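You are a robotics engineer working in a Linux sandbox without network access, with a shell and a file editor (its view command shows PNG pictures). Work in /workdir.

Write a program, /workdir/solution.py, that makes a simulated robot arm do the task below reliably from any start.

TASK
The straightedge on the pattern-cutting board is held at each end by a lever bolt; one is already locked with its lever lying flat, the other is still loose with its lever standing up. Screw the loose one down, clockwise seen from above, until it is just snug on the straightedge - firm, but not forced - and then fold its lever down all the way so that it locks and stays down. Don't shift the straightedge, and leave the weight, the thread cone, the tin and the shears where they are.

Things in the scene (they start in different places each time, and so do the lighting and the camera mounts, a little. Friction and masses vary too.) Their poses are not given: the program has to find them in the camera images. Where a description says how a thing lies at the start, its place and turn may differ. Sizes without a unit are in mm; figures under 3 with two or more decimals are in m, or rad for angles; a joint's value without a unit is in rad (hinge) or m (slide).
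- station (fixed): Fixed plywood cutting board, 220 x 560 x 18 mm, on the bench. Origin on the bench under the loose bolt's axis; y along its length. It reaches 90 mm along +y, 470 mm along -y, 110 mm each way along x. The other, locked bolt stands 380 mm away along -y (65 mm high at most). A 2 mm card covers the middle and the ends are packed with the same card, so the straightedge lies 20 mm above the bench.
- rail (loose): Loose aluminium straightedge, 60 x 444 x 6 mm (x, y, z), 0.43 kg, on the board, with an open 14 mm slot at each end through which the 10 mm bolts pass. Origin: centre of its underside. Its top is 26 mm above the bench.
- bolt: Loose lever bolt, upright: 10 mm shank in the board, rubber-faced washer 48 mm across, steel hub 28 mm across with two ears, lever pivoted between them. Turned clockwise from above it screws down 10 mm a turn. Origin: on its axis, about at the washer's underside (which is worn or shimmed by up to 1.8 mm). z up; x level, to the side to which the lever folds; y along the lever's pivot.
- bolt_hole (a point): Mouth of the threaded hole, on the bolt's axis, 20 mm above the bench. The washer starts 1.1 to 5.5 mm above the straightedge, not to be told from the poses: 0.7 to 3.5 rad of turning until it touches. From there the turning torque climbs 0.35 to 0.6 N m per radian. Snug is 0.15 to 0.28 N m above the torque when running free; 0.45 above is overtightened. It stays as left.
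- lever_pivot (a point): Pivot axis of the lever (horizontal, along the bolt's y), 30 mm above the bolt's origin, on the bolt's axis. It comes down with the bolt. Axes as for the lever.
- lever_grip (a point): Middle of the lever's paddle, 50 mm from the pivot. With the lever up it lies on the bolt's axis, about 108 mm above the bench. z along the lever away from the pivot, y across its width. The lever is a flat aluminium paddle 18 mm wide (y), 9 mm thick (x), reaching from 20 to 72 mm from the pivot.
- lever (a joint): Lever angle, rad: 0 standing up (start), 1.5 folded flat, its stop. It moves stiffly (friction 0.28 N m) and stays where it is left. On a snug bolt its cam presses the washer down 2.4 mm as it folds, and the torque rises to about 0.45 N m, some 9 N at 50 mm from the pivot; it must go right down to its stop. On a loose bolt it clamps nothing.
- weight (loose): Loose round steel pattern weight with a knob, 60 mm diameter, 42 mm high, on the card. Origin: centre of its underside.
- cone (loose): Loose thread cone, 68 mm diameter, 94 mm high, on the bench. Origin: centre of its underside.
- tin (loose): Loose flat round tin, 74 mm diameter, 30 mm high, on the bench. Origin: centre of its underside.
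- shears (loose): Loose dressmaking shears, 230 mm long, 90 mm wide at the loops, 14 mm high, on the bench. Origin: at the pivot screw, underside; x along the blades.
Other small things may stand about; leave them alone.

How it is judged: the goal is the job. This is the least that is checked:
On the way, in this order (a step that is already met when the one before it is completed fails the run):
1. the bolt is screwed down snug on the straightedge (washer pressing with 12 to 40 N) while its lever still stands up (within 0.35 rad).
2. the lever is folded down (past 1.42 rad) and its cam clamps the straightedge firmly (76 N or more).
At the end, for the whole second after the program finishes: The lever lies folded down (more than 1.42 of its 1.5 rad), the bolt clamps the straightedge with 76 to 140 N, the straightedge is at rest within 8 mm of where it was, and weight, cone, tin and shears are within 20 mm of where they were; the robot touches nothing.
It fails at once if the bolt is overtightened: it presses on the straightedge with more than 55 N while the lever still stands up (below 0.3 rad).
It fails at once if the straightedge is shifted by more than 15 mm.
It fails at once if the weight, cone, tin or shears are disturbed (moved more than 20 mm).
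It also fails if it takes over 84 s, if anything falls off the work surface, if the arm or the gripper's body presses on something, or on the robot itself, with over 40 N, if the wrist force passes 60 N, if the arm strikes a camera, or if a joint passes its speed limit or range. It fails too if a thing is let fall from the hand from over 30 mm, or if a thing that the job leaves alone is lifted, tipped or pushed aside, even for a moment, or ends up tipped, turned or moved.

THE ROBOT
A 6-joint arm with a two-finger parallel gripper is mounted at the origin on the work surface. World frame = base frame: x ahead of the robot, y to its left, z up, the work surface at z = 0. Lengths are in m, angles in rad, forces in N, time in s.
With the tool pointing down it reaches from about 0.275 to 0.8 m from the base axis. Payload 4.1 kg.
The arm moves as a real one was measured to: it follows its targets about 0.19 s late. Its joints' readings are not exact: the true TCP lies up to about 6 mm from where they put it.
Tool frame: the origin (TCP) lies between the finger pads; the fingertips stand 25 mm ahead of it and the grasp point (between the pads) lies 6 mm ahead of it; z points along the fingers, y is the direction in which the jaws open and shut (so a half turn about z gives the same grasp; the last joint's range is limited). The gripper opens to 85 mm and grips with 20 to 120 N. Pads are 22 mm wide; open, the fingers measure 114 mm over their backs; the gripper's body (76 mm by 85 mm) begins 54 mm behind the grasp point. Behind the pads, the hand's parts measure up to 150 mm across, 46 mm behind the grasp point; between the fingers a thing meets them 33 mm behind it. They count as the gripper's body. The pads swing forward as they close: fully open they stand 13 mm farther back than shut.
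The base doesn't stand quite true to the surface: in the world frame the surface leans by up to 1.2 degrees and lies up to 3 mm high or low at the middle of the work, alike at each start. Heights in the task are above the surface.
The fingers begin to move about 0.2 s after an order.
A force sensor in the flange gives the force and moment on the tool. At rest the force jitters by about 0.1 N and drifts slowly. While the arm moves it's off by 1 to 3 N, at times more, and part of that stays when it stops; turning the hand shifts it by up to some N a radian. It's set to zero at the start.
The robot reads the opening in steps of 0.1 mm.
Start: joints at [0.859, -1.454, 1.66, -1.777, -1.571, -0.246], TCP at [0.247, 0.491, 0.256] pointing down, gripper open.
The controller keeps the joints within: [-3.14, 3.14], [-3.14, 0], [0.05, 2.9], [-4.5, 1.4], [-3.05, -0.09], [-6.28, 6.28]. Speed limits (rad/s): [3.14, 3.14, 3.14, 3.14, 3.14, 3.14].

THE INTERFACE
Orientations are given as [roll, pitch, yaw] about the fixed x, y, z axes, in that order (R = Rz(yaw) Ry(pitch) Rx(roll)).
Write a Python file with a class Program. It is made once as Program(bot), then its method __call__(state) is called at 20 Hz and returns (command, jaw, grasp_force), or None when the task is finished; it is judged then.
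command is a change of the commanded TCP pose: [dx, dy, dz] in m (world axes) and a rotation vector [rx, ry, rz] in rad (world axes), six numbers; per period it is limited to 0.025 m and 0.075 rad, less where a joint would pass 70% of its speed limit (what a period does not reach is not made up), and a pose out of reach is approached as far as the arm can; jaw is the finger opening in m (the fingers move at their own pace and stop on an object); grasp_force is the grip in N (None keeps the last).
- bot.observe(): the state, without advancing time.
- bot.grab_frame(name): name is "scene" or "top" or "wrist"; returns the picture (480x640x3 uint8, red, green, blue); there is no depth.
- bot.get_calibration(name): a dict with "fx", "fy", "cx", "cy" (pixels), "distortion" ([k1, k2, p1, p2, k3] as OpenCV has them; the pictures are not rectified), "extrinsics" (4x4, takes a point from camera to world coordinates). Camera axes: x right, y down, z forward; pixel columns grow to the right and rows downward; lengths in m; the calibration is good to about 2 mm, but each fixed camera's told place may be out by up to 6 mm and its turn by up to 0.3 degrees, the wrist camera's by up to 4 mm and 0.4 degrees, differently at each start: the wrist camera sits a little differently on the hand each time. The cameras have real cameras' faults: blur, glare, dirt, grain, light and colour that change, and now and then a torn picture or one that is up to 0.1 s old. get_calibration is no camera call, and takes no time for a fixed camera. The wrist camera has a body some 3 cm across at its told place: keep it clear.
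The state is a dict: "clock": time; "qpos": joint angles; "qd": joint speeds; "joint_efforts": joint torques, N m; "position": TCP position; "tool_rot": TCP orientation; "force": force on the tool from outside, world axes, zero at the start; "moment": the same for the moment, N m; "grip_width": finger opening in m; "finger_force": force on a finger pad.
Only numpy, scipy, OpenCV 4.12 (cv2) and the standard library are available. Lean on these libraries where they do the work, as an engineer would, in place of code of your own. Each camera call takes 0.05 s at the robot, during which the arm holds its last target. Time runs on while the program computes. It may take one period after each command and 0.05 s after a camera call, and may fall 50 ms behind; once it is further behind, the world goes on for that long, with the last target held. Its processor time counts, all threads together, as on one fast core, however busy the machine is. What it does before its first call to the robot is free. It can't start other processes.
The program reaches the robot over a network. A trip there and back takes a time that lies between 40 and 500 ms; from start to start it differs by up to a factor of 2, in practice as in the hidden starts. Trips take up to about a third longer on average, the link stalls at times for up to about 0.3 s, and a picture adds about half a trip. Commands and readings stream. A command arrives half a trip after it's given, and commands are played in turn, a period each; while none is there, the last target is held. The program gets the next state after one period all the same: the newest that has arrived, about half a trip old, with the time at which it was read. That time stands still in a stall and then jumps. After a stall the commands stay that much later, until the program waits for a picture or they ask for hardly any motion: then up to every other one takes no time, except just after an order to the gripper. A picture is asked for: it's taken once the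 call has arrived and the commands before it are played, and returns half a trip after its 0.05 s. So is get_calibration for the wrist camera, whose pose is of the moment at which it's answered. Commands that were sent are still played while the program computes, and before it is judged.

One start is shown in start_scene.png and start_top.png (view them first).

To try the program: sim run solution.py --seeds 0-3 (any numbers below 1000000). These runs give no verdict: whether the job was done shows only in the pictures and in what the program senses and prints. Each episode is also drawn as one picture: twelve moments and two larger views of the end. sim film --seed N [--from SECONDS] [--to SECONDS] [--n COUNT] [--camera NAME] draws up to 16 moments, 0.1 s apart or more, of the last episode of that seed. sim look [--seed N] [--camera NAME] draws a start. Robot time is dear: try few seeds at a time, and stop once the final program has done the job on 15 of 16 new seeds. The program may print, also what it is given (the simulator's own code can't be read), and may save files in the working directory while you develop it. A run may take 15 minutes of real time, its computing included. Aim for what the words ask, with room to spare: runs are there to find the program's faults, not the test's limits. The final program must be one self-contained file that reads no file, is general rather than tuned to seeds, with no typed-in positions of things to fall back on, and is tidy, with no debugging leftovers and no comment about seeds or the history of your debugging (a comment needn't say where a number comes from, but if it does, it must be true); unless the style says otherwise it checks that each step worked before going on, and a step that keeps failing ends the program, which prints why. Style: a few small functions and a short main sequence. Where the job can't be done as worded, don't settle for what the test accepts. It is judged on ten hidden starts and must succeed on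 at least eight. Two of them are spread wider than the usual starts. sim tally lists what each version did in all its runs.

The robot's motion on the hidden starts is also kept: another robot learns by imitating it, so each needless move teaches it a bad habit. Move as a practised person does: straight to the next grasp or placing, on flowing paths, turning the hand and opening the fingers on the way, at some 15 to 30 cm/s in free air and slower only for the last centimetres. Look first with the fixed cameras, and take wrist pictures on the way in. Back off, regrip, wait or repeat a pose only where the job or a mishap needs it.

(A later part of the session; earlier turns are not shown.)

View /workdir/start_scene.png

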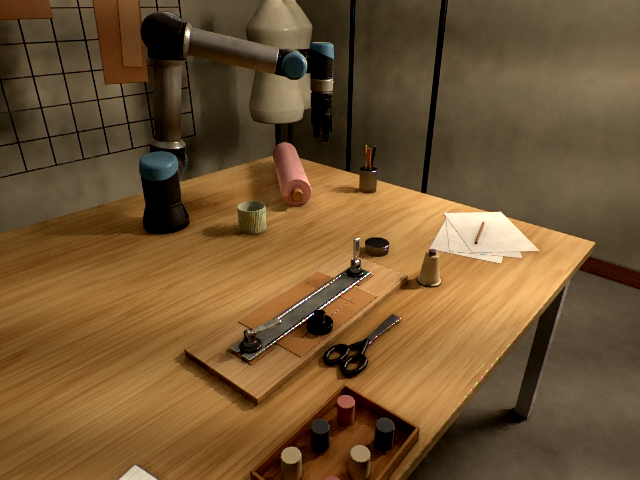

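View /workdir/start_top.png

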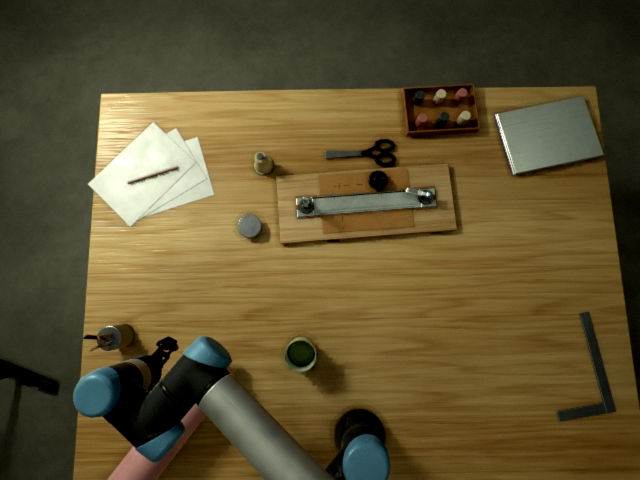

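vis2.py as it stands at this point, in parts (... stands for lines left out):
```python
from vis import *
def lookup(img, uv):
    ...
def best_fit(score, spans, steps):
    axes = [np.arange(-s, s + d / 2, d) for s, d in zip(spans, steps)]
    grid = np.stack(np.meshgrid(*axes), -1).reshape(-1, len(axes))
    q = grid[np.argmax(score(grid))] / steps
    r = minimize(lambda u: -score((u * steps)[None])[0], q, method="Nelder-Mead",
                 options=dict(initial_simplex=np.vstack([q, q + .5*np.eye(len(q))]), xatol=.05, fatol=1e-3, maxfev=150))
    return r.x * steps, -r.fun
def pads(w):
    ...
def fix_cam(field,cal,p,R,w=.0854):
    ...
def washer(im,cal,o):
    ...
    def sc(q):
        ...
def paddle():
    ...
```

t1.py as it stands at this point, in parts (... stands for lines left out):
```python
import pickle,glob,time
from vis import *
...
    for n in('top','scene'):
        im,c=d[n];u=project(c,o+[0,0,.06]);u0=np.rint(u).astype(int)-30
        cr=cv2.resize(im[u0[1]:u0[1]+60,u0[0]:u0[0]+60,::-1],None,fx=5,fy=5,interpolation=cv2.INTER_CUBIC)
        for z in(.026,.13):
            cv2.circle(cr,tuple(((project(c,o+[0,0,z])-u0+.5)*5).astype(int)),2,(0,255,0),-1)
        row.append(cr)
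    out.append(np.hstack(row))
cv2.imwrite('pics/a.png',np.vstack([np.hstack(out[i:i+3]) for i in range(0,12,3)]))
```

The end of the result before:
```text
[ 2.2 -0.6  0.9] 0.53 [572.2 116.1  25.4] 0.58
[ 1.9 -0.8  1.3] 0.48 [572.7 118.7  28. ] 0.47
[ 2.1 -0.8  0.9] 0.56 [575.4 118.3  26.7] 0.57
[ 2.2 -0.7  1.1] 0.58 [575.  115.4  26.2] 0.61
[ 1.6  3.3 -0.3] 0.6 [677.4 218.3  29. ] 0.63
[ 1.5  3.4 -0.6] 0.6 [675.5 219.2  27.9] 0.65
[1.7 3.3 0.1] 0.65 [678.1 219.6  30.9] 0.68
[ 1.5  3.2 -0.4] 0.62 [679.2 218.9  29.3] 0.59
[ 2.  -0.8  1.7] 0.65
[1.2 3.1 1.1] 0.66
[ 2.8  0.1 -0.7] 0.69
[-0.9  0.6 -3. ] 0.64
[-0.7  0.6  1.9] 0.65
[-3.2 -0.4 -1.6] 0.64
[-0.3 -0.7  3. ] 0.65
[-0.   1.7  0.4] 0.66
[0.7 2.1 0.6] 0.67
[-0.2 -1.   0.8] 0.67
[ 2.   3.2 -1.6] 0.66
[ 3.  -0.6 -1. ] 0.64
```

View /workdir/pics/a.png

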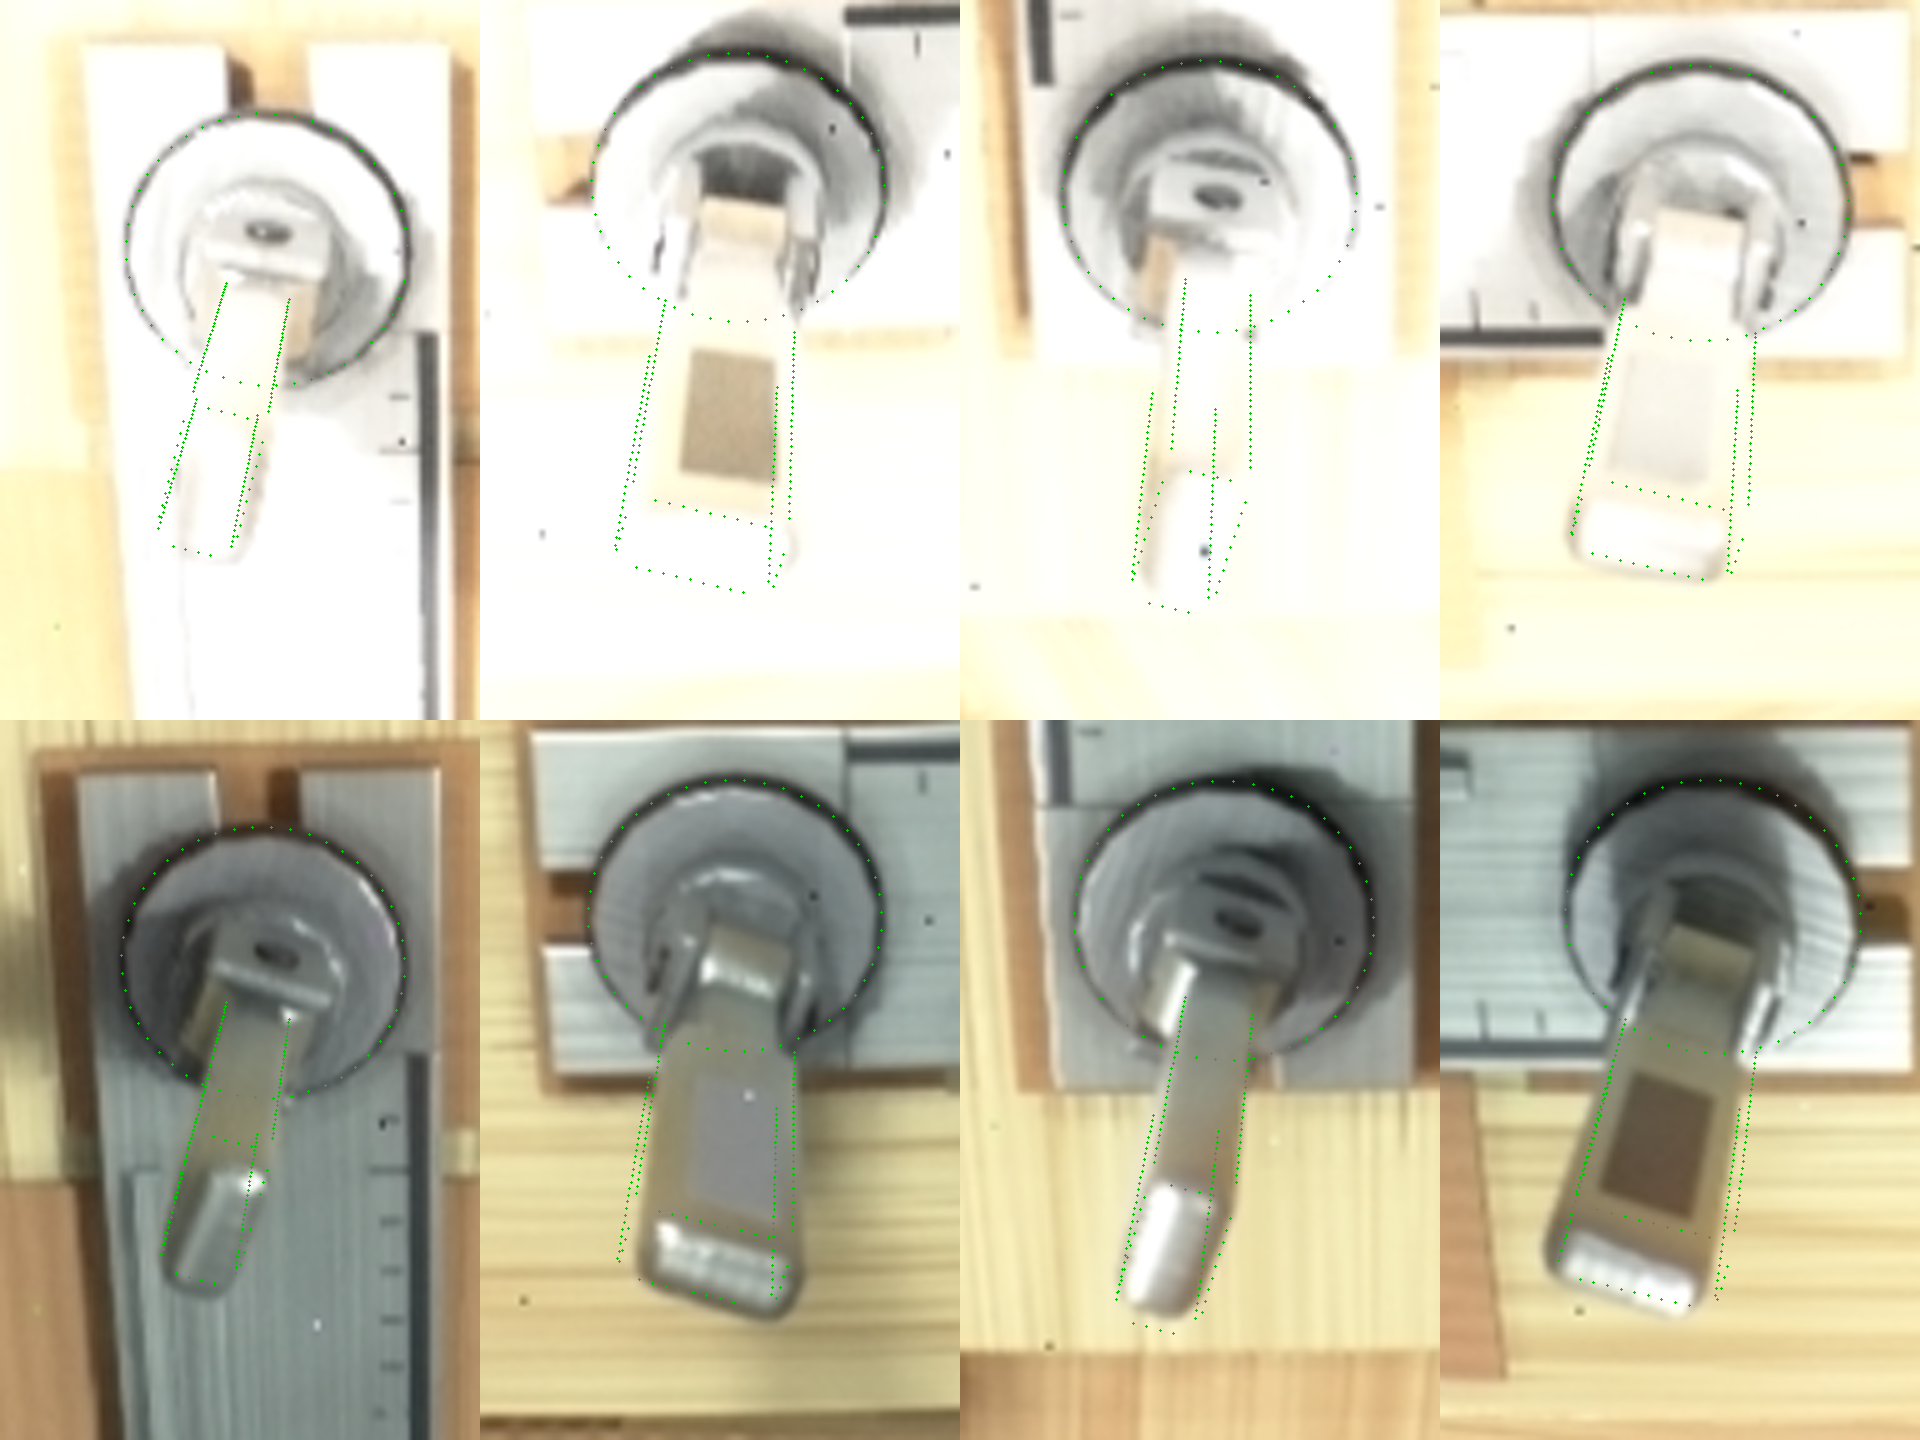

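```bash
cd /workdir; cat > solution.py <<'E'
"""Screw the loose lever bolt down until it is snug, then fold its lever flat.

The fixed cameras find the board and a wrist picture finds the paddle. The hand
pinches the paddle's flat faces and turns it by feel, then eases open and
pushes the lever over with one fingertip.
"""
import cv2
import numpy as np
from scipy.optimize import minimize
from scipy.spatial.transform import Rotation

DT = 0.05
UP = np.array([0.0, 0.0, 1.0])

WASHER_HEIGHT = 0.031           # rim of the loose washer above the bench
PIVOT_HEIGHT = 0.028            # above the washer's rim
LEVER_LENGTH = 0.072
PADDLE_THICKNESS = 0.009
LEVER_STOP = 1.5
LEAD = 0.010 / (2 * np.pi)      # m per radian
SNUG_TORQUE = 0.215             # above running free
STEEPEST_CLIMB = 0.6            # N m per radian
MOST_TURN = 4.7

JAW_OPEN = 0.085
JAW_EASED = 0.026
FINGERTIP = 0.024               # ahead of the TCP, jaws nearly shut
GRIP_FORCE = 60.0
GRIP_RADIUS = 0.044             # from the pivot to the fingertips when turning
PUSH_RADIUS = 0.056             # the same when folding
LOOK_HEIGHT = 0.170


class Failure(Exception):
    """A step that did not work."""


# ---------------------------------------------------------------- vision

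def rot_z(angle):
    return Rotation.from_rotvec(np.multiply.outer(angle, UP)).as_matrix()


def project(cal, points):
    """Pixels of world points, for an array of any shape."""
    pose = cal["extrinsics"]
    p = (points - pose[:3, 3]) @ pose[:3, :3]
    x, y = p[..., 0] / p[..., 2], p[..., 1] / p[..., 2]
    k1, k2, p1, p2, k3 = cal["distortion"]
    r = x * x + y * y
    gain = 1 + r * (k1 + r * (k2 + r * k3))
    u = x * gain + 2 * p1 * x * y + p2 * (r + 2 * x * x)
    v = y * gain + 2 * p2 * x * y + p1 * (r + 2 * y * y)
    return np.stack([cal["fx"] * u + cal["cx"], cal["fy"] * v + cal["cy"]], -1)


def lookup(image, pixels):
    return cv2.remap(image, pixels.astype(np.float32), None, cv2.INTER_LINEAR,
                     borderMode=cv2.BORDER_REPLICATE)


def log_image(image):
    return np.log(cv2.GaussianBlur(image.astype(np.float32), (0, 0), 0.8) + 8)


def edge_field(image):
    """Edge directions as doubled-angle vectors, evened out for contrast."""
    image = log_image(image)
    gx, gy = cv2.Sobel(image, -1, 1, 0), cv2.Sobel(image, -1, 0, 1)
    xx, yy, xy = (cv2.transform(g, np.ones((1, 3))) for g in (gx * gx, gy * gy, gx * gy))
    power = xx + yy
    norm = power + 0.5 * cv2.blur(power, (31, 31)) + 2 * np.median(power[::4, ::4]) + 1e-3
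    return cv2.GaussianBlur(np.dstack([(xx - yy) / norm, 2 * xy / norm]), (0, 0), 1.0)


def outline(polylines, step):
    """Evenly spaced points along polylines, and their tangents."""
    points, tangents = [], []
    for line in map(np.array, polylines):
        for a, b in zip(line, line[1:]):
            length = np.linalg.norm(b - a)
            n = round(length / step)
            points.append(a + np.outer((np.arange(n) + 0.5) / n, b - a))
            tangents.append(np.tile((b - a) / length, (n, 1)))
    return np.vstack(points), np.vstack(tangents)


def edge_score(field, cal, points, tangents):
    """How well each of a batch of outlines lies on a picture's edges."""
    pixels = project(cal, points)
    dx, dy = np.moveaxis(project(cal, points + 1e-3 * tangents) - pixels, -1, 0)
    c, s = np.moveaxis(lookup(field, pixels), -1, 0)
    return ((c * (dy * dy - dx * dx) - 2 * s * dx * dy) / (dx * dx + dy * dy + 1e-12)).mean(-1)


def best_fit(score, spans, steps):
    """Maximise a batched score on a grid around zero, then refine."""
    steps = np.array(steps)
    axes = [np.arange(-span, span + step / 2, step) for span, step in zip(spans, steps)]
    grid = np.stack(np.meshgrid(*axes), -1).reshape(-1, len(axes))
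    start = grid[np.argmax(score(grid))] / steps
    simplex = np.vstack([start, start + 0.5 * np.eye(len(axes))])
    fit = minimize(lambda q: -score((q * steps)[None])[0], start, method="Nelder-Mead",
                   options=dict(initial_simplex=simplex, xatol=0.05, fatol=1e-3, maxfev=120))
    return fit.x * steps, -fit.fun


def find_board(views):
    """The loose bolt's washer and the board's yaw, from the fixed cameras; or None."""
    cell, half, middle = 0.005, 62, np.array([0, -0.19, 0])
    points, tangents = outline(
        [[(-x, -y, z), (x, -y, z), (x, y, z), (-x, y, z), (-x, -y, z)]
         for x, y, z in ((0.11, 0.28, 0.018), (0.03, 0.222, 0.026))], cell)
    x, y = np.meshgrid(np.arange(-0.1, 1.2, cell), np.arange(-0.8, 0.8, cell))
    plane = np.dstack([x, y, np.full_like(x, 0.022)]).astype(np.float32)
    plan = sum(edge_field(lookup(cv2.GaussianBlur(image, (0, 0), 0.7), project(cal, plane)))
               for image, cal in views)
    matches = []
    for yaw in np.radians(np.arange(-90, 90, 3)):
        col, row, _ = np.rint(rot_z(yaw) @ points.T / cell).astype(int) + half
        tx, ty, _ = rot_z(yaw) @ tangents.T
        template = np.zeros((2 * half + 1, 2 * half + 1, 2), np.float32)
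        template[row, col] = np.c_[ty * ty - tx * tx, -2 * tx * ty]
        _, peak, _, (i, j) = cv2.minMaxLoc(cv2.matchTemplate(plan, template, cv2.TM_CCORR))
        matches.append((peak / len(points), yaw, x[0, i + half], y[j + half, 0], 0.0))
    quality, yaw, *centre = max(matches)

    # The loose end is the one where a lever stands up.
    sides, upward = outline([[(s, 0, 0.06), (s, 0, 0.128)] for s in (-0.009, 0.009)], 0.004)
    image, cal = views[1]
    field, ends = edge_field(image), []
    for turn in (yaw, yaw - np.copysign(np.pi, yaw)):
        foot = centre - rot_z(turn) @ middle
        sight = foot - cal["extrinsics"][:3, 3]
        lever = foot + sides @ rot_z(np.arctan2(sight[0], -sight[1])).T
        _, standing = best_fit(lambda q: edge_score(field, cal, lever + (q @ np.eye(2, 3))[:, None], upward),
                               [0.01, 0.01], [0.002, 0.002])
        ends.append((standing, turn, foot + WASHER_HEIGHT * UP))
    print("DBG board", round(quality, 2), [round(e[0], 2) for e in ends])
    _, yaw, washer = max(ends)
    return (washer, yaw) if quality > 0.42 else None


def correct_camera(field, cal, state):
    """Shift the wrist camera's told place until the pads appear where they are."""
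    tool = Rotation.from_euler("xyz", state["tool_rot"]).as_matrix()
    face, back = state["grip_width"] / 2, state["grip_width"] / 2 + 0.007
    points, tangents = outline(
        [[(0.011, s * back, -0.005), (0.011, s * back, 0.012), (0.011, s * face, 0.012),
          (-0.011, s * face, 0.012), (-0.011, s * face, -0.008)] for s in (-1, 1)], 0.002)
    points, tangents = points @ tool.T + state["position"], tangents @ tool.T
    shift, quality = best_fit(lambda q: edge_score(field, cal, points - q[:, None], tangents),
                              [0.005, 0.005, 0.004], [0.001, 0.001, 0.002])
    print("DBG cam", (shift * 1e3).round(1), round(quality, 2))
    pose = np.array(cal["extrinsics"])
    if quality > 0.3:
        pose[:3, 3] += shift
    return dict(cal, extrinsics=pose)


def find_washer(image, cal, guess):
    """Centre of the washer's dark rim, and the quality of the fit."""
    grey = log_image(cv2.cvtColor(image, cv2.COLOR_RGB2GRAY))
    ring = rot_z(np.linspace(0, 2 * np.pi, 48, endpoint=False))[:, :, 0]

    def score(q):
        inner, rim, outer = (lookup(grey, project(cal, guess + q[:, None] + radius * ring))
                             for radius in (0.022, 0.024, 0.026))
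        return (np.tanh((inner - rim) / 0.2) + np.tanh((outer - rim) / 0.2)).mean(-1) / 2

    shift, quality = best_fit(score, [0.021, 0.021, 0], [0.001, 0.001, 0.004])
    return guess + shift, quality


def find_paddle(field, cal, washer, yaw):
    """Top of the paddle, the yaw of its flat faces, and the quality of the fit."""
    lines = [[(-0.003, -0.009, 0.098), (0.003, -0.009, 0.098)],
             [(-0.009, 0.011, 0.036), (0.009, 0.011, 0.036)],
             [(-0.009, 0.0075, 0.036), (0.009, 0.0075, 0.036)]]
    lines += [[(x, 0.009, 0.050), (x, 0.009, 0.096), (x, -0.007, 0.096)] for x in (-0.0047, 0.0047)]
    points, tangents = outline(lines, 0.002)
    height = PIVOT_HEIGHT + LEVER_LENGTH

    def score(q):
        turn = rot_z(-yaw - q[:, 2])
        lean = q[:, None] * [1, 1, 0] * points[:, 2:] / height
        return (edge_score(field, cal, washer + points @ turn + lean, tangents @ turn)
                - 2000 * (q[:, :2] ** 2).sum(-1))

    (dx, dy, turn), quality = best_fit(score, [0.003, 0.003, 1.0], [0.001, 0.001, 0.1])
    print("DBG paddle", np.round([dx * 1e3, dy * 1e3, turn, quality], 2))
    return washer + [dx, dy, height], yaw + turn, quality


def find_lever(image, cal, state, washer, yaw):
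    """The lever's pivot and yaw, from a wrist picture; or None."""
    field = edge_field(image)
    cal = correct_camera(field, cal, state)
    washer, quality = find_washer(image, cal, washer)
    print("DBG washer", (washer * 1e3).round(1), round(quality, 2))
    top, yaw, _ = find_paddle(field, cal, washer, yaw)
    return (top - LEVER_LENGTH * UP, yaw) if quality > 0.2 else None


# ---------------------------------------------------------------- motion

class Arm:
    """The newest state and the commanded pose of the downward-pointing hand."""

    def __init__(self, state):
        self.state = state
        self.position = np.array(state["position"])
        self.yaw = state["tool_rot"][2]
        self.jaw = JAW_OPEN

    def true_yaw(self):
        return self.yaw + (self.state["tool_rot"][2] - self.yaw + np.pi) % (2 * np.pi) - np.pi

    def step(self, position, yaw):
        command = np.r_[position - self.position, 0, 0, yaw - self.yaw]
        self.position, self.yaw = position, yaw
        return command, self.jaw, GRIP_FORCE

    def move(self, goal, yaw, speed, via=()):
        """Glide along a Bezier curve, starting and ending at rest."""
        knots, start_yaw = np.array([self.position, *via, goal]), self.yaw
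        length = np.linalg.norm(np.diff(knots, axis=0), axis=1).sum()
        duration = max(length / speed, abs(yaw - start_yaw) / 0.9, 0.4)
        for t in np.linspace(0, 1, int(duration / DT) + 2)[1:]:
            s, points = t * t * (3 - 2 * t), knots
            while len(points) > 1:
                points = points[:-1] + s * np.diff(points, axis=0)
            yield self.step(points[0], start_yaw + s * (yaw - start_yaw))

    def hold_until(self, done, timeout):
        for _ in range(round(timeout / DT)):
            if done():
                return True
            yield self.step(self.position, self.yaw)
        return False

    def settled(self):
        return (np.linalg.norm(self.state["position"] - self.position) < 0.001
                and abs(self.true_yaw() - self.yaw) < 0.01)
#MAIN
E
cat > exp.py <<'E'
def job(bot, arm):
    views=[(bot.grab_frame(n), bot.get_calibration(n)) for n in ("top","scene")]
    washer,yaw=find_board(views)
    yield from arm.move(washer*[1,1,0]+LOOK_HEIGHT*UP,yaw+np.pi/2,.25)
    yield from arm.hold_until(arm.settled,2)
    pivot,yaw=find_lever(bot.grab_frame("wrist"),bot.get_calibration("wrist"),arm.state,washer,yaw)
    arm.jaw=.04
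    g=pivot+(GRIP_RADIUS+FINGERTIP)*UP
    yield from arm.move(g,yaw+np.pi/2,.08)
    arm.jaw=0
    yield from arm.hold_until(lambda:False,2)
    H=[]
    y0=arm.yaw
    while y0-arm.yaw<4.5:
        yield arm.step(arm.position-UP*LEAD*.02,arm.yaw-.02)
        H.append(arm.state['moment'][2])
        if len(H)>55 and np.mean(H[-3:])-np.median(H[-35:-20])>.11: break
    yield from arm.hold_until(lambda:False,1.5)
    arm.jaw=JAW_EASED
    yield from arm.hold_until(lambda:False,1.5)
    d=rot_z(arm.yaw-np.pi/2)[:,0]; pivot=pivot-UP*LEAD*(y0-arm.yaw); f0=arm.state['force']
    def pose(a): return pivot+d*(PUSH_RADIUS*np.sin(a)-.0045*np.cos(a)+JAW_EASED/2)+UP*(PUSH_RADIUS*np.cos(a)+.0045*np.sin(a)+FINGERTIP)
    yield from arm.move(pose(-.05),arm.yaw,.05)
    for a in np.arange(-.05,1.7,.008):
        yield arm.step(pose(a),arm.yaw)
        if np.linalg.norm(arm.state['force']-f0)>18: break
    print('stop',a,pivot,d)
    yield from arm.hold_until(lambda:False,1)
    yield from arm.move(arm.position+.04*UP-.005*d,arm.yaw,.1)
class Program:
    def __init__(self, bot):
        self.arm = Arm(bot.observe()); self.steps = job(bot, self.arm)
    def __call__(self, state):
        self.arm.state = state
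        return next(self.steps, None)
E
cat > logwrap.py <<'E'

import pickle as _pk, time as _tm
_L={'rows':[],'lever':[],'board':[]}
_fl,_fb,_P=find_lever,find_board,Program
def find_lever(*a):
    r=_fl(*a);_L['lever'].append((a,r));return r
def find_board(*a):
    r=_fb(*a);_L['board'].append((a,r));return r
class Program(_P):
    def __call__(s,st):
        c=super().__call__(st)
        _L['rows'].append((st,s.arm.position.copy(),s.arm.yaw,s.arm.jaw))
        if c is None:
            f='data/r_%d.pkl'%_tm.time_ns();_pk.dump(_L,open(f,'wb'));print(f)
        return c
E
cat > plot.py <<'E'
import pickle,glob,sys,numpy as np,cv2
def panel(x,ys,title,w=480,h=300):
    im=np.full((h,w,3),255,np.uint8);ys=np.array(ys);lo,hi=ys.min(),ys.max()+1e-9
    for k in np.linspace(0,1,6):
        y=int(h-20-k*(h-40));cv2.line(im,(45,y),(w,y),(225,)*3);cv2.putText(im,'%.3g'%(lo+k*(hi-lo)),(0,y),0,.38,(0,0,0))
        X=int(45+k*(w-70));cv2.line(im,(X,20),(X,h-20),(225,)*3);cv2.putText(im,'%.3g'%(x.min()+k*np.ptp(x)),(X-8,h-5),0,.38,(0,0,0))
    for y,c in zip(ys,[(0,0,220),(0,160,0),(220,0,0),(0,0,0)]):
        cv2.polylines(im,[np.c_[45+(x-x.min())/(np.ptp(x)+1e-9)*(w-70),h-20-(y-lo)/(hi-lo)*(h-40)].astype(np.int32)],False,c,1,cv2.LINE_AA)
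    cv2.putText(im,title,(50,13),0,.45,(0,0,0));return im
out=[]
for f in sorted(glob.glob('data/r_*'))[-int(sys.argv[1]):]:
    R=pickle.load(open(f,'rb'))['rows'];R=[r for r in R if r[3]<.08]
    if not R: continue
    g=lambda k:np.array([r[0][k] for r in R]);t=g('clock');yaw=np.unwrap(g('tool_rot')[:,2]);m=np.array([r[3]==0 for r in R])
    out.append(np.hstack([panel(t,g('force').T,'F '+f[-10:]),panel(t,g('moment').T[:2],'Mxy'),panel(yaw[m][0]-yaw[m],[g('moment')[m,2]],'Mz vs turn'),panel(t,[g('grip_width')*1e3,g('finger_force'),g('position')[:,2]*1e3-70,(yaw[0]-yaw)*10],'width,ff,z-70,10*turn')]))
cv2.imwrite('pics/a.png',np.vstack(out))
E
cat solution.py exp.py logwrap.py > dev.py; sim run dev.py --seeds 0-3; python plot.py 4
```

View /workdir/pics/a.png

```text
seed 0: ran (30.16 s, 0.4 s of it while the program computed)
  peaks (forces smoothed over 0.04 s; joint_speed as a share of its limit): {'wrist_N': 41.15, 'joint_speed': 0.23}
  printed:
    DBG board 0.78 [np.float64(0.47), np.float64(-0.07)]
    DBG cam [-0.6  2.4 -1.5] 0.57
    DBG washer [571.9 116.   25.7] 0.72
    DBG paddle [ 0.54 -1.53 -0.17  0.4 ]
    stop 1.478 [0.57247961 0.11442524 0.04835194] [-0.6892589   0.72451512  0.        ]
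    data/r_1799188251413056980.pkl
seed 1: ran (28.14 s, 0.45 s of it while the program computed)
  peaks (forces smoothed over 0.04 s; joint_speed as a share of its limit): {'wrist_N': 32.78, 'joint_speed': 0.29}
  printed:
    DBG board 0.72 [np.float64(0.37), np.float64(-0.13)]
    DBG cam [ 2.6  1.6 -0.4] 0.59
    DBG washer [677.1 218.1  28.6] 0.76
    DBG paddle [-0.14 -1.95 -0.28  0.41]
    stop 1.502 [0.67692533 0.21617708 0.05275847] [-0.88132426 -0.47251196  0.        ]
    data/r_1799188245567460818.pkl
seed 2: ran (26.83 s, 0.4 s of it while the program computed)
  peaks (forces smoothed over 0.04 s; joint_speed as a share of its limit): {'wrist_N': 47.09, 'joint_speed': 0.34}
  printed:
    DBG board 0.87 [np.float64(0.54), np.float64(-0.03)]
    DBG cam [-0.1  3.1  0.6] 0.64
    DBG washer [506.9 158.4  25.5] 0.79
    DBG paddle [-0.86 -0.8  -0.4   0.42]
    stop 1.486 [0.50605518 0.15757865 0.05013734] [-0.84196853 -0.53952663  0.        ]
    data/r_1799188250453929047.pkl
seed 3: ran (27.54 s, 0.42 s of it while the program computed)
  peaks (forces smoothed over 0.04 s; joint_speed as a share of its limit): {'wrist_N': 36.9, 'joint_speed': 0.26}
  printed:
    DBG board 0.67 [np.float64(0.53), np.float64(-0.01)]
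    DBG cam [-0.  -0.3 -1.3] 0.61
    DBG washer [571.9  46.5  23.4] 0.74
    DBG paddle [ 0.36 -2.04 -0.27  0.46]
    stop 1.462 [0.57223133 0.04445998 0.0478466 ] [-0.94199072 -0.33563892  0.        ]
    data/r_1799188245935081686.pkl
seed 0 drawn, picture: /workdir/pics/film_18_0.png
seed 1 drawn, picture: /workdir/pics/film_18_1.png
seed 2 drawn, picture: /workdir/pics/film_18_2.png
seed 3 drawn, picture: /workdir/pics/film_18_3.png
4 run
```

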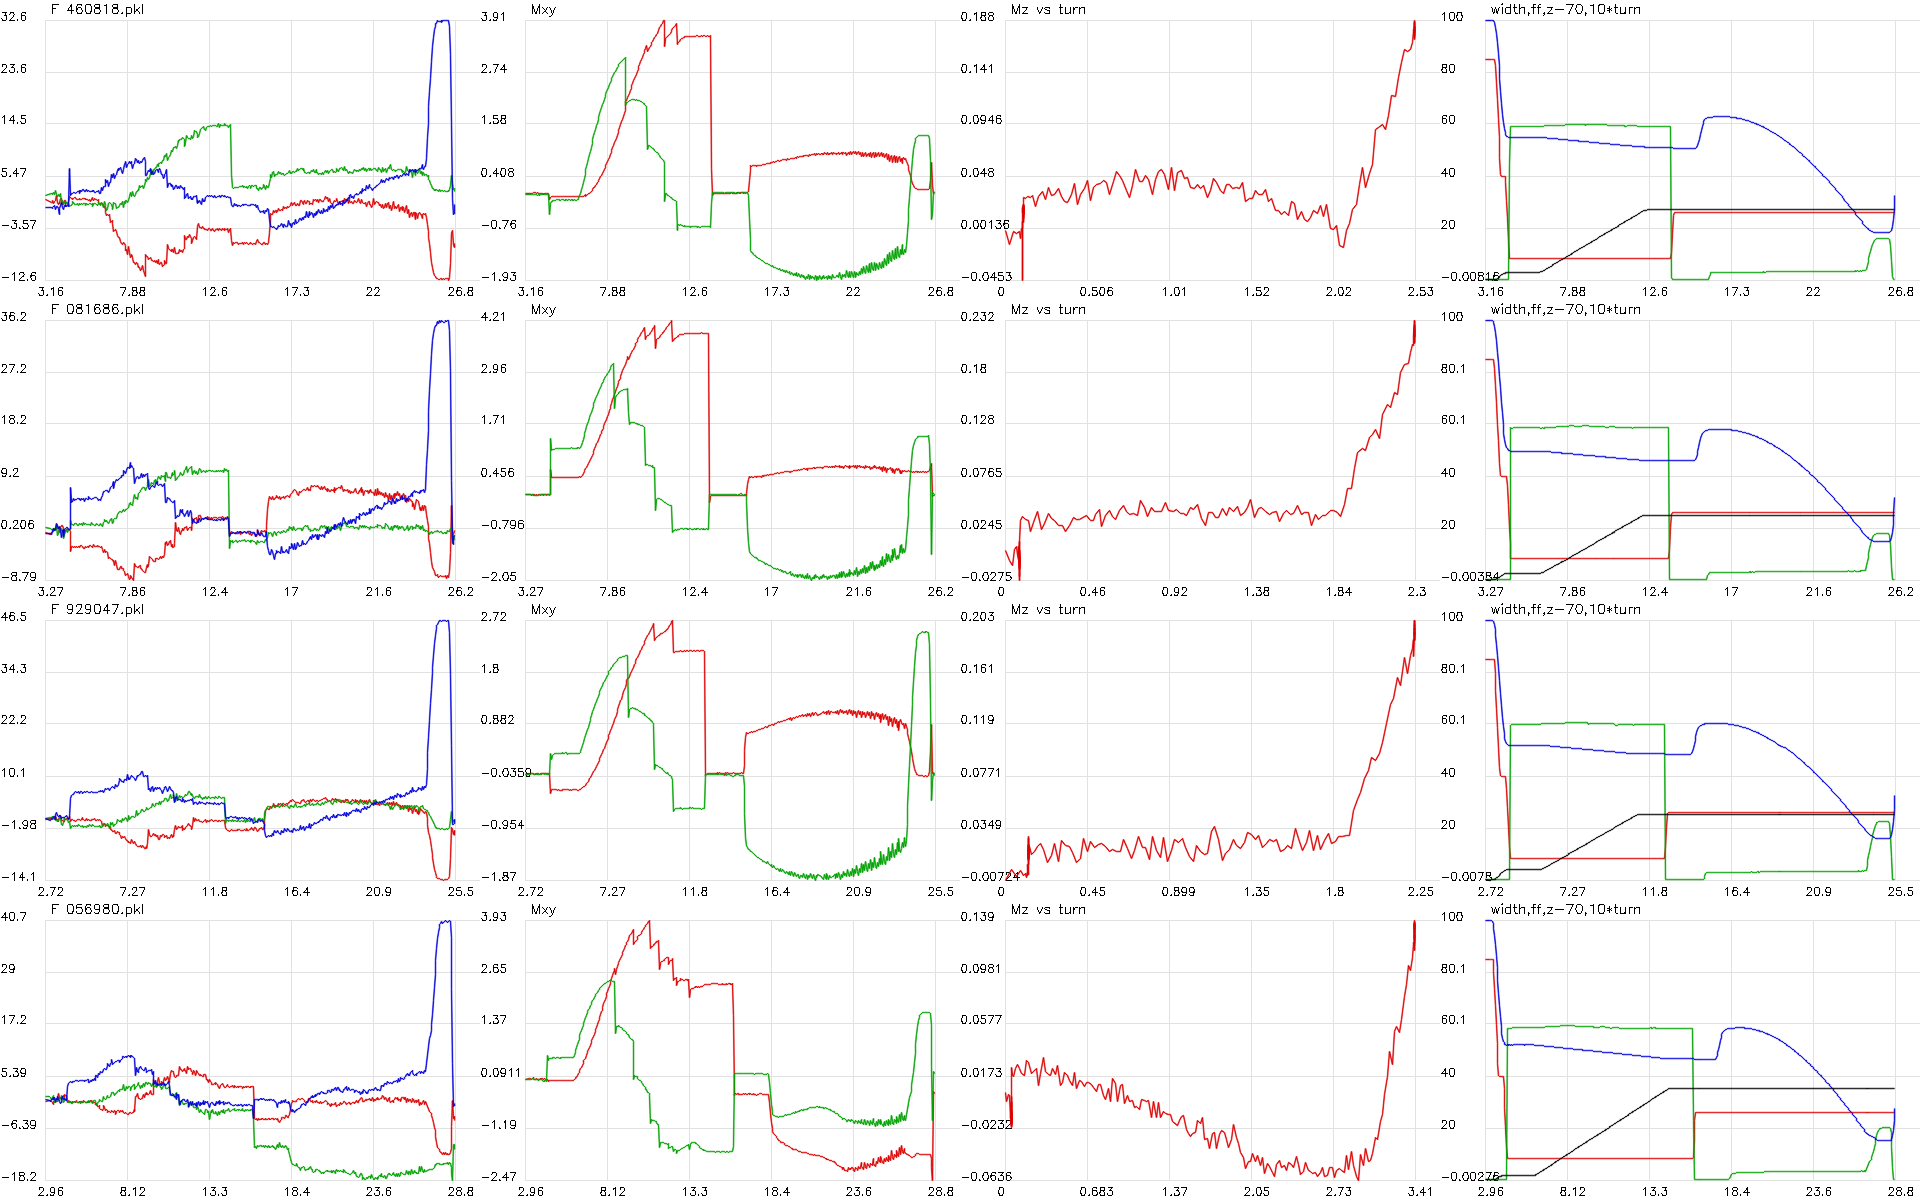

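```bash
cd /workdir; cat > ov.py <<'E'
import pickle,glob,sys
import solution as S
from solution import *
r=[]
for f in sorted(glob.glob('data/r_*'))[-int(sys.argv[1]):]:
    L=pickle.load(open(f,'rb'))
    if not L['lever']: continue
    im,c,st,w,a=L['lever'][0][0];fl=edge_field(im);c=correct_camera(fl,c,st);w,_=find_washer(im,c,w)
    keep=[];es=S.edge_score
    S.edge_score=lambda f,c,p,t:(keep.append(p),es(f,c,p,t))[1]
    find_paddle(fl,c,w,a);S.edge_score=es
    u=project(c,w+[0,0,.055])
    cr=cv2.resize(cv2.getRectSubPix(im,(80,130),tuple(u))[...,::-1],None,fx=6,fy=6,interpolation=cv2.INTER_CUBIC)
    for q in project(c,np.vstack([keep[-1][0],w+.024*rot_z(np.arange(0,6.28,.2))[:,:,0]])):
        cv2.circle(cr,tuple(((q-u+[40,65])*6).astype(int)),2,(0,200,0),-1)
    r.append(cr)
while len(r)%4:r.append(r[0]*0)
cv2.imwrite('pics/b.png',np.vstack([np.hstack(r[i:i+4]) for i in range(0,len(r),4)]))
E
python ov.py 4 >/dev/null; python - <<'E'
import pickle,glob,numpy as np
np.set_printoptions(precision=2,suppress=True,linewidth=200)
for f in sorted(glob.glob('data/r_*'))[1:3]:
    R=pickle.load(open(f,'rb'))['rows'];print(f)
    i0=next(i for i,r in enumerate(R) if r[3]==0)
    for i in list(range(i0-2,i0+20,2))+list(range(i0+40,i0+100,10))+list(range(len(R)-220,len(R)-70,30))+list(range(len(R)-56,len(R)-20,3)):
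        s,p,y,j=R[i];print(i,round(s['clock'],2),(s['position']*1e3),(p-s['position'])*1e3,round(y-s['tool_rot'][2],3),s['force'],s['moment'],round(s['grip_width']*1e3,1),round(s['finger_force'],1))
E
```

View /workdir/pics/b.png

View /workdir/pics/film_18_1.png

```text
data/r_1799188245935081686.pkl
65 4.12 [578.01  42.59 144.15] [ -5.61   1.81 -24.04] -0.126 [ 0.36 -0.45 -0.3 ] [-0. -0. -0.] 40.4 0.0
67 4.22 [575.81  43.31 134.59] [ -3.58   1.15 -15.21] -0.08 [ 0.64 -0.33 -0.27] [0.01 0.01 0.  ] 40.0 0.0
69 4.33 [573.85  43.94 126.33] [-1.62  0.52 -6.95] -0.038 [-0.74 -1.61 -1.18] [-0.    0.01 -0.01] 40.0 0.0
71 4.43 [572.84  44.26 122.11] [-0.61  0.2  -2.73] -0.015 [-0.34 -0.46  0.04] [0.01 0.   0.01] 40.0 0.0
73 4.53 [572.47  44.38 120.47] [-0.24  0.08 -1.09] -0.006 [-0.09 -0.51  0.38] [ 0.    0.   -0.01] 36.5 0.0
75 4.63 [572.31  44.43 119.74] [-0.07  0.03 -0.36] -0.002 [-0.14 -0.08 -0.09] [ 0. -0. -0.] 20.4 0.0
77 4.72 [572.23  44.49 119.54] [-0.   -0.03 -0.16] -0.001 [-3.8   1.43  7.13] [ 0.62  1.35 -0.03] 8.3 58.8
79 4.83 [572.16  44.57 119.59] [ 0.07 -0.11 -0.21] -0.0 [-2.93  0.87  4.87] [ 0.42  1.09 -0.01] 8.3 58.5
81 4.92 [572.16  44.57 119.59] [ 0.07 -0.11 -0.21] -0.0 [-2.96  1.04  5.03] [ 0.43  1.11 -0.02] 8.3 58.5
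83 5.03 [572.16  44.57 119.58] [ 0.07 -0.11 -0.21] -0.0 [-2.99  0.92  5.15] [ 0.43  1.12 -0.01] 8.3 58.5
85 5.13 [572.16  44.57 119.59] [ 0.07 -0.11 -0.21] -0.0 [-2.97  0.62  5.29] [ 0.43  1.12 -0.01] 8.3 58.5
107 6.22 [572.16  44.57 119.59] [ 0.07 -0.11 -0.24] -0.02 [-3.05  0.85  5.3 ] [ 0.43  1.12 -0.01] 8.3 58.5
117 6.73 [572.07  44.66 119.41] [ 0.16 -0.2  -0.39] -0.116 [-3.91  1.46  6.73] [0.67 1.64 0.04] 8.3 58.6
127 7.23 [571.93  44.84 119.09] [ 0.3  -0.38 -0.38] -0.117 [-5.39  1.77  8.19] [1.18 2.31 0.03] 8.3 58.9
137 7.73 [571.83  45.04 118.79] [ 0.4  -0.58 -0.4 ] -0.135 [-7.27  3.08 10.02] [1.71 2.8  0.04] 8.3 59.2
147 8.22 [571.76  45.27 118.48] [ 0.48 -0.81 -0.41] -0.141 [-8.79  5.18 10.57] [2.35 3.16 0.05] 8.3 59.4
157 8.73 [571.85  45.51 118.14] [ 0.38 -1.05 -0.38] -0.138 [-7.2   7.27  8.95] [3.   2.52 0.04] 8.3 59.3
287 15.22 [569.75  43.58 121.18] [-2.89 -1.04  6.37] -0.0 [-0.99 -2.22 -0.49] [-0.02  0.01 -0.01] 26.0 0.0
317 16.73 [557.08  39.11 127.98] [-2.9  -1.08 -0.29] -0.0 [ 5.71 -0.59 -3.79] [ 0.46 -1.66  0.01] 26.0 2.9
347 18.23 [544.8   34.68 125.76] [-2.95 -1.05 -1.13] -0.0 [ 7.46 -0.21 -1.  ] [ 0.57 -1.9   0.  ] 26.0 3.1
377 19.73 [533.4   30.56 120.46] [-2.85 -0.95 -1.93] -0.0 [7.27 0.54 0.64] [ 0.67 -2.02  0.01] 26.0 3.2
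407 21.23 [523.45  26.95 112.29] [-2.51 -0.77 -2.53] -0.0 [6.48 0.54 2.87] [ 0.68 -1.89 -0.  ] 26.0 3.3
451 23.43 [512.88  23.11  96.32] [-1.86 -0.47 -3.17] -0.0 [5.82 0.03 4.84] [ 0.66 -1.67  0.  ] 26.0 3.4
454 23.58 [512.37  22.93  95.11] [-1.82 -0.44 -3.21] -0.0 [ 4.71 -0.15  5.66] [ 0.6  -1.44 -0.01] 26.0 3.5
457 23.73 [511.85  22.73  93.85] [-1.74 -0.41 -3.22] -0.0 [4.74 0.45 6.15] [ 0.6  -1.47 -0.01] 26.0 3.4
460 23.88 [511.4   22.57  92.67] [-1.7  -0.4  -3.31] -0.0 [4.39 0.35 6.27] [ 0.6  -1.51  0.01] 26.0 3.4
463 24.02 [510.99  22.42  91.42] [-1.67 -0.38 -3.35] -0.0 [5.17 0.75 6.5 ] [ 0.63 -1.55  0.  ] 26.0 3.4
466 24.18 [510.52  22.25  90.06] [-1.56 -0.33 -3.29] -0.0 [4.   0.14 6.13] [ 0.59 -1.42 -0.01] 26.0 3.4
469 24.32 [510.18  22.12  88.86] [-1.54 -0.32 -3.39] -0.0 [3.16 0.08 6.64] [ 0.51 -1.19 -0.01] 26.0 3.5
472 24.48 [509.82  21.99  87.56] [-1.47 -0.29 -3.4 ] -0.0 [ 4.06 -0.12  6.39] [ 0.59 -1.39 -0.  ] 26.0 3.5
475 24.62 [509.64  21.82  86.49] [-1.55 -0.22 -3.65] -0.0 [ 1.51 -0.34 13.85] [ 0.57 -0.76  0.02] 26.0 7.0
478 24.77 [509.6   21.61  85.7 ] [-1.59 -0.04 -3.3 ] -0.0 [-2.53 -0.87 24.08] [0.57 0.17 0.04] 26.0 11.9
481 24.93 [509.58  21.42  85.01] [-1.57  0.16 -2.61] -0.0 [-6.56 -0.77 32.64] [0.55 1.07 0.06] 26.0 16.4
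484 25.08 [509.58  21.36  84.82] [-1.57  0.22 -2.42] -0.0 [-7.96 -0.45 35.27] [0.56 1.33 0.07] 26.0 17.6
data/r_1799188250453929047.pkl
54 3.52 [508.25 156.11 146.8 ] [ -2.13   1.42 -24.48] -0.201 [0.88 0.2  1.01] [-0. -0. -0.] 43.4 0.0
56 3.62 [507.42 156.68 137.  ] [ -1.37   0.9  -15.49] -0.128 [-0.17 -1.17  0.15] [ 0.   -0.01 -0.01] 40.0 0.0
58 3.73 [506.7  157.13 129.08] [-0.65  0.45 -7.57] -0.063 [-0.56 -0.63  0.58] [ 0.    0.02 -0.  ] 40.0 0.0
60 3.83 [506.31 157.4  124.52] [-0.26  0.18 -3.01] -0.026 [-0.01  0.15  0.5 ] [ 0.01  0.   -0.  ] 40.0 0.0
62 3.92 [506.12 157.51 122.59] [-0.06  0.07 -1.08] -0.01 [0.27 0.06 0.83] [ 0.   -0.01 -0.01] 35.3 0.0
64 4.03 [506.07 157.55 121.9 ] [-0.02  0.03 -0.39] -0.004 [ 0.27 -0.59  0.07] [ 0.   -0.01 -0.  ] 20.4 0.0
66 4.12 [506.3  157.51 121.9 ] [-0.24  0.07 -0.39] -0.001 [-0.42 -2.08  4.82] [-0.34  0.37 -0.  ] 8.1 59.6
68 4.22 [506.27 157.49 121.88] [-0.21  0.09 -0.37] -0.0 [ 0.08 -1.49  5.79] [-0.28  0.33  0.02] 8.1 59.9
70 4.33 [506.26 157.49 121.88] [-0.21  0.08 -0.37] -0.0 [-0.16 -1.65  5.94] [-0.28  0.34  0.01] 8.1 59.9
72 4.42 [506.26 157.49 121.88] [-0.21  0.08 -0.37] -0.0 [-0.41 -1.71  6.47] [-0.28  0.37  0.03] 8.1 59.9
74 4.53 [506.27 157.49 121.88] [-0.21  0.08 -0.37] 0.0 [ 0.09 -1.55  6.19] [-0.28  0.36  0.02] 8.1 59.9
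96 5.62 [506.27 157.49 121.88] [-0.21  0.08 -0.4 ] -0.02 [-0.01 -1.63  6.32] [-0.3   0.36  0.01] 8.1 59.9
106 6.12 [506.2  157.53 121.71] [-0.15  0.05 -0.55] -0.115 [-1.32 -1.31  6.96] [-0.17  0.73  0.01] 8.1 60.2
116 6.62 [506.09 157.63 121.37] [-0.04 -0.06 -0.53] -0.117 [-3.33 -1.17  8.15] [0.09 1.23 0.03] 8.1 60.3
126 7.12 [506.   157.76 121.06] [ 0.05 -0.19 -0.54] -0.117 [-3.94  0.1   9.31] [0.45 1.64 0.02] 8.1 60.4
136 7.62 [505.92 157.91 120.74] [ 0.13 -0.34 -0.53] -0.117 [-5.58  0.7   9.82] [0.9  1.93 0.02] 8.1 60.5
146 8.12 [505.88 158.08 120.42] [ 0.17 -0.5  -0.53] -0.117 [-6.01  2.35 11.11] [1.38 2.07 0.01] 8.1 60.6
274 14.53 [502.13 155.04 127.87] [-2.01 -1.26  2.13] -0.0 [-2.71 -0.15 -0.69] [ 0.   -0.01 -0.01] 26.0 0.0
304 16.02 [491.35 148.16 130.22] [-2.55 -1.64 -0.4 ] -0.0 [ 3.48  3.01 -2.16] [ 0.81 -1.54 -0.01] 26.0 2.9
334 17.52 [480.42 141.1  127.63] [-2.59 -1.61 -1.19] -0.0 [ 4.12  3.42 -1.23] [ 0.94 -1.72 -0.  ] 26.0 3.1
364 18.97 [470.73 134.83 122.26] [-2.86 -1.72 -2.2 ] -0.0 [4.35 4.55 1.22] [ 1.04 -1.77 -0.03] 26.0 3.2
394 20.52 [462.44 129.45 114.5 ] [-2.99 -1.74 -3.44] -0.0 [3.89 3.67 2.45] [ 1.08 -1.75 -0.01] 26.0 3.3
438 22.73 [453.05 123.35  98.5 ] [-2.13 -1.1  -4.31] -0.0 [3.07 3.36 5.93] [ 1.06 -1.59 -0.  ] 26.0 3.4
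441 22.88 [452.58 123.04  97.28] [-2.05 -1.04 -4.35] -0.0 [1.9  2.95 6.08] [ 0.86 -1.29 -0.01] 26.0 3.4
444 23.02 [452.12 122.74  96.03] [-1.96 -0.98 -4.38] -0.0 [2.27 3.04 6.68] [ 0.93 -1.37 -0.01] 26.0 3.4
447 23.18 [451.7  122.47  94.78] [-1.88 -0.93 -4.41] -0.0 [2.44 3.09 6.47] [ 0.95 -1.4  -0.01] 26.0 3.4
450 23.32 [451.33 122.23  93.52] [-1.82 -0.88 -4.45] -0.0 [2.35 3.18 6.46] [ 0.96 -1.42 -0.02] 26.0 3.4
453 23.48 [450.98 122.    92.25] [-1.76 -0.84 -4.49] -0.0 [1.22 2.09 7.38] [ 0.78 -1.14 -0.01] 26.0 3.5
456 23.62 [450.61 121.76  90.95] [-1.65 -0.76 -4.5 ] -0.0 [2.17 2.96 6.79] [ 0.91 -1.31 -0.  ] 26.0 3.4
459 23.77 [450.32 121.56  89.67] [-1.6  -0.72 -4.54] -0.0 [1.41 2.44 7.6 ] [ 0.79 -1.11 -0.01] 26.0 3.5
462 23.93 [450.08 121.36  88.43] [-1.56 -0.65 -4.63] -0.0 [ 0.12  2.02 11.97] [ 0.78 -0.89  0.01] 26.0 5.7
465 24.07 [450.09 121.14  87.59] [-1.64 -0.47 -4.23] -0.0 [-3.82  1.   23.07] [0.58 0.15 0.03] 26.0 11.0
468 24.23 [450.12 120.92  86.77] [-1.67 -0.25 -3.41] -0.0 [-8.21 -0.32 34.31] [0.3  1.22 0.06] 26.0 16.5
471 24.38 [450.16 120.72  86.11] [-1.71 -0.06 -2.74] -0.0 [-12.28  -1.81  42.9 ] [0.04 2.14 0.09] 26.0 21.1
```

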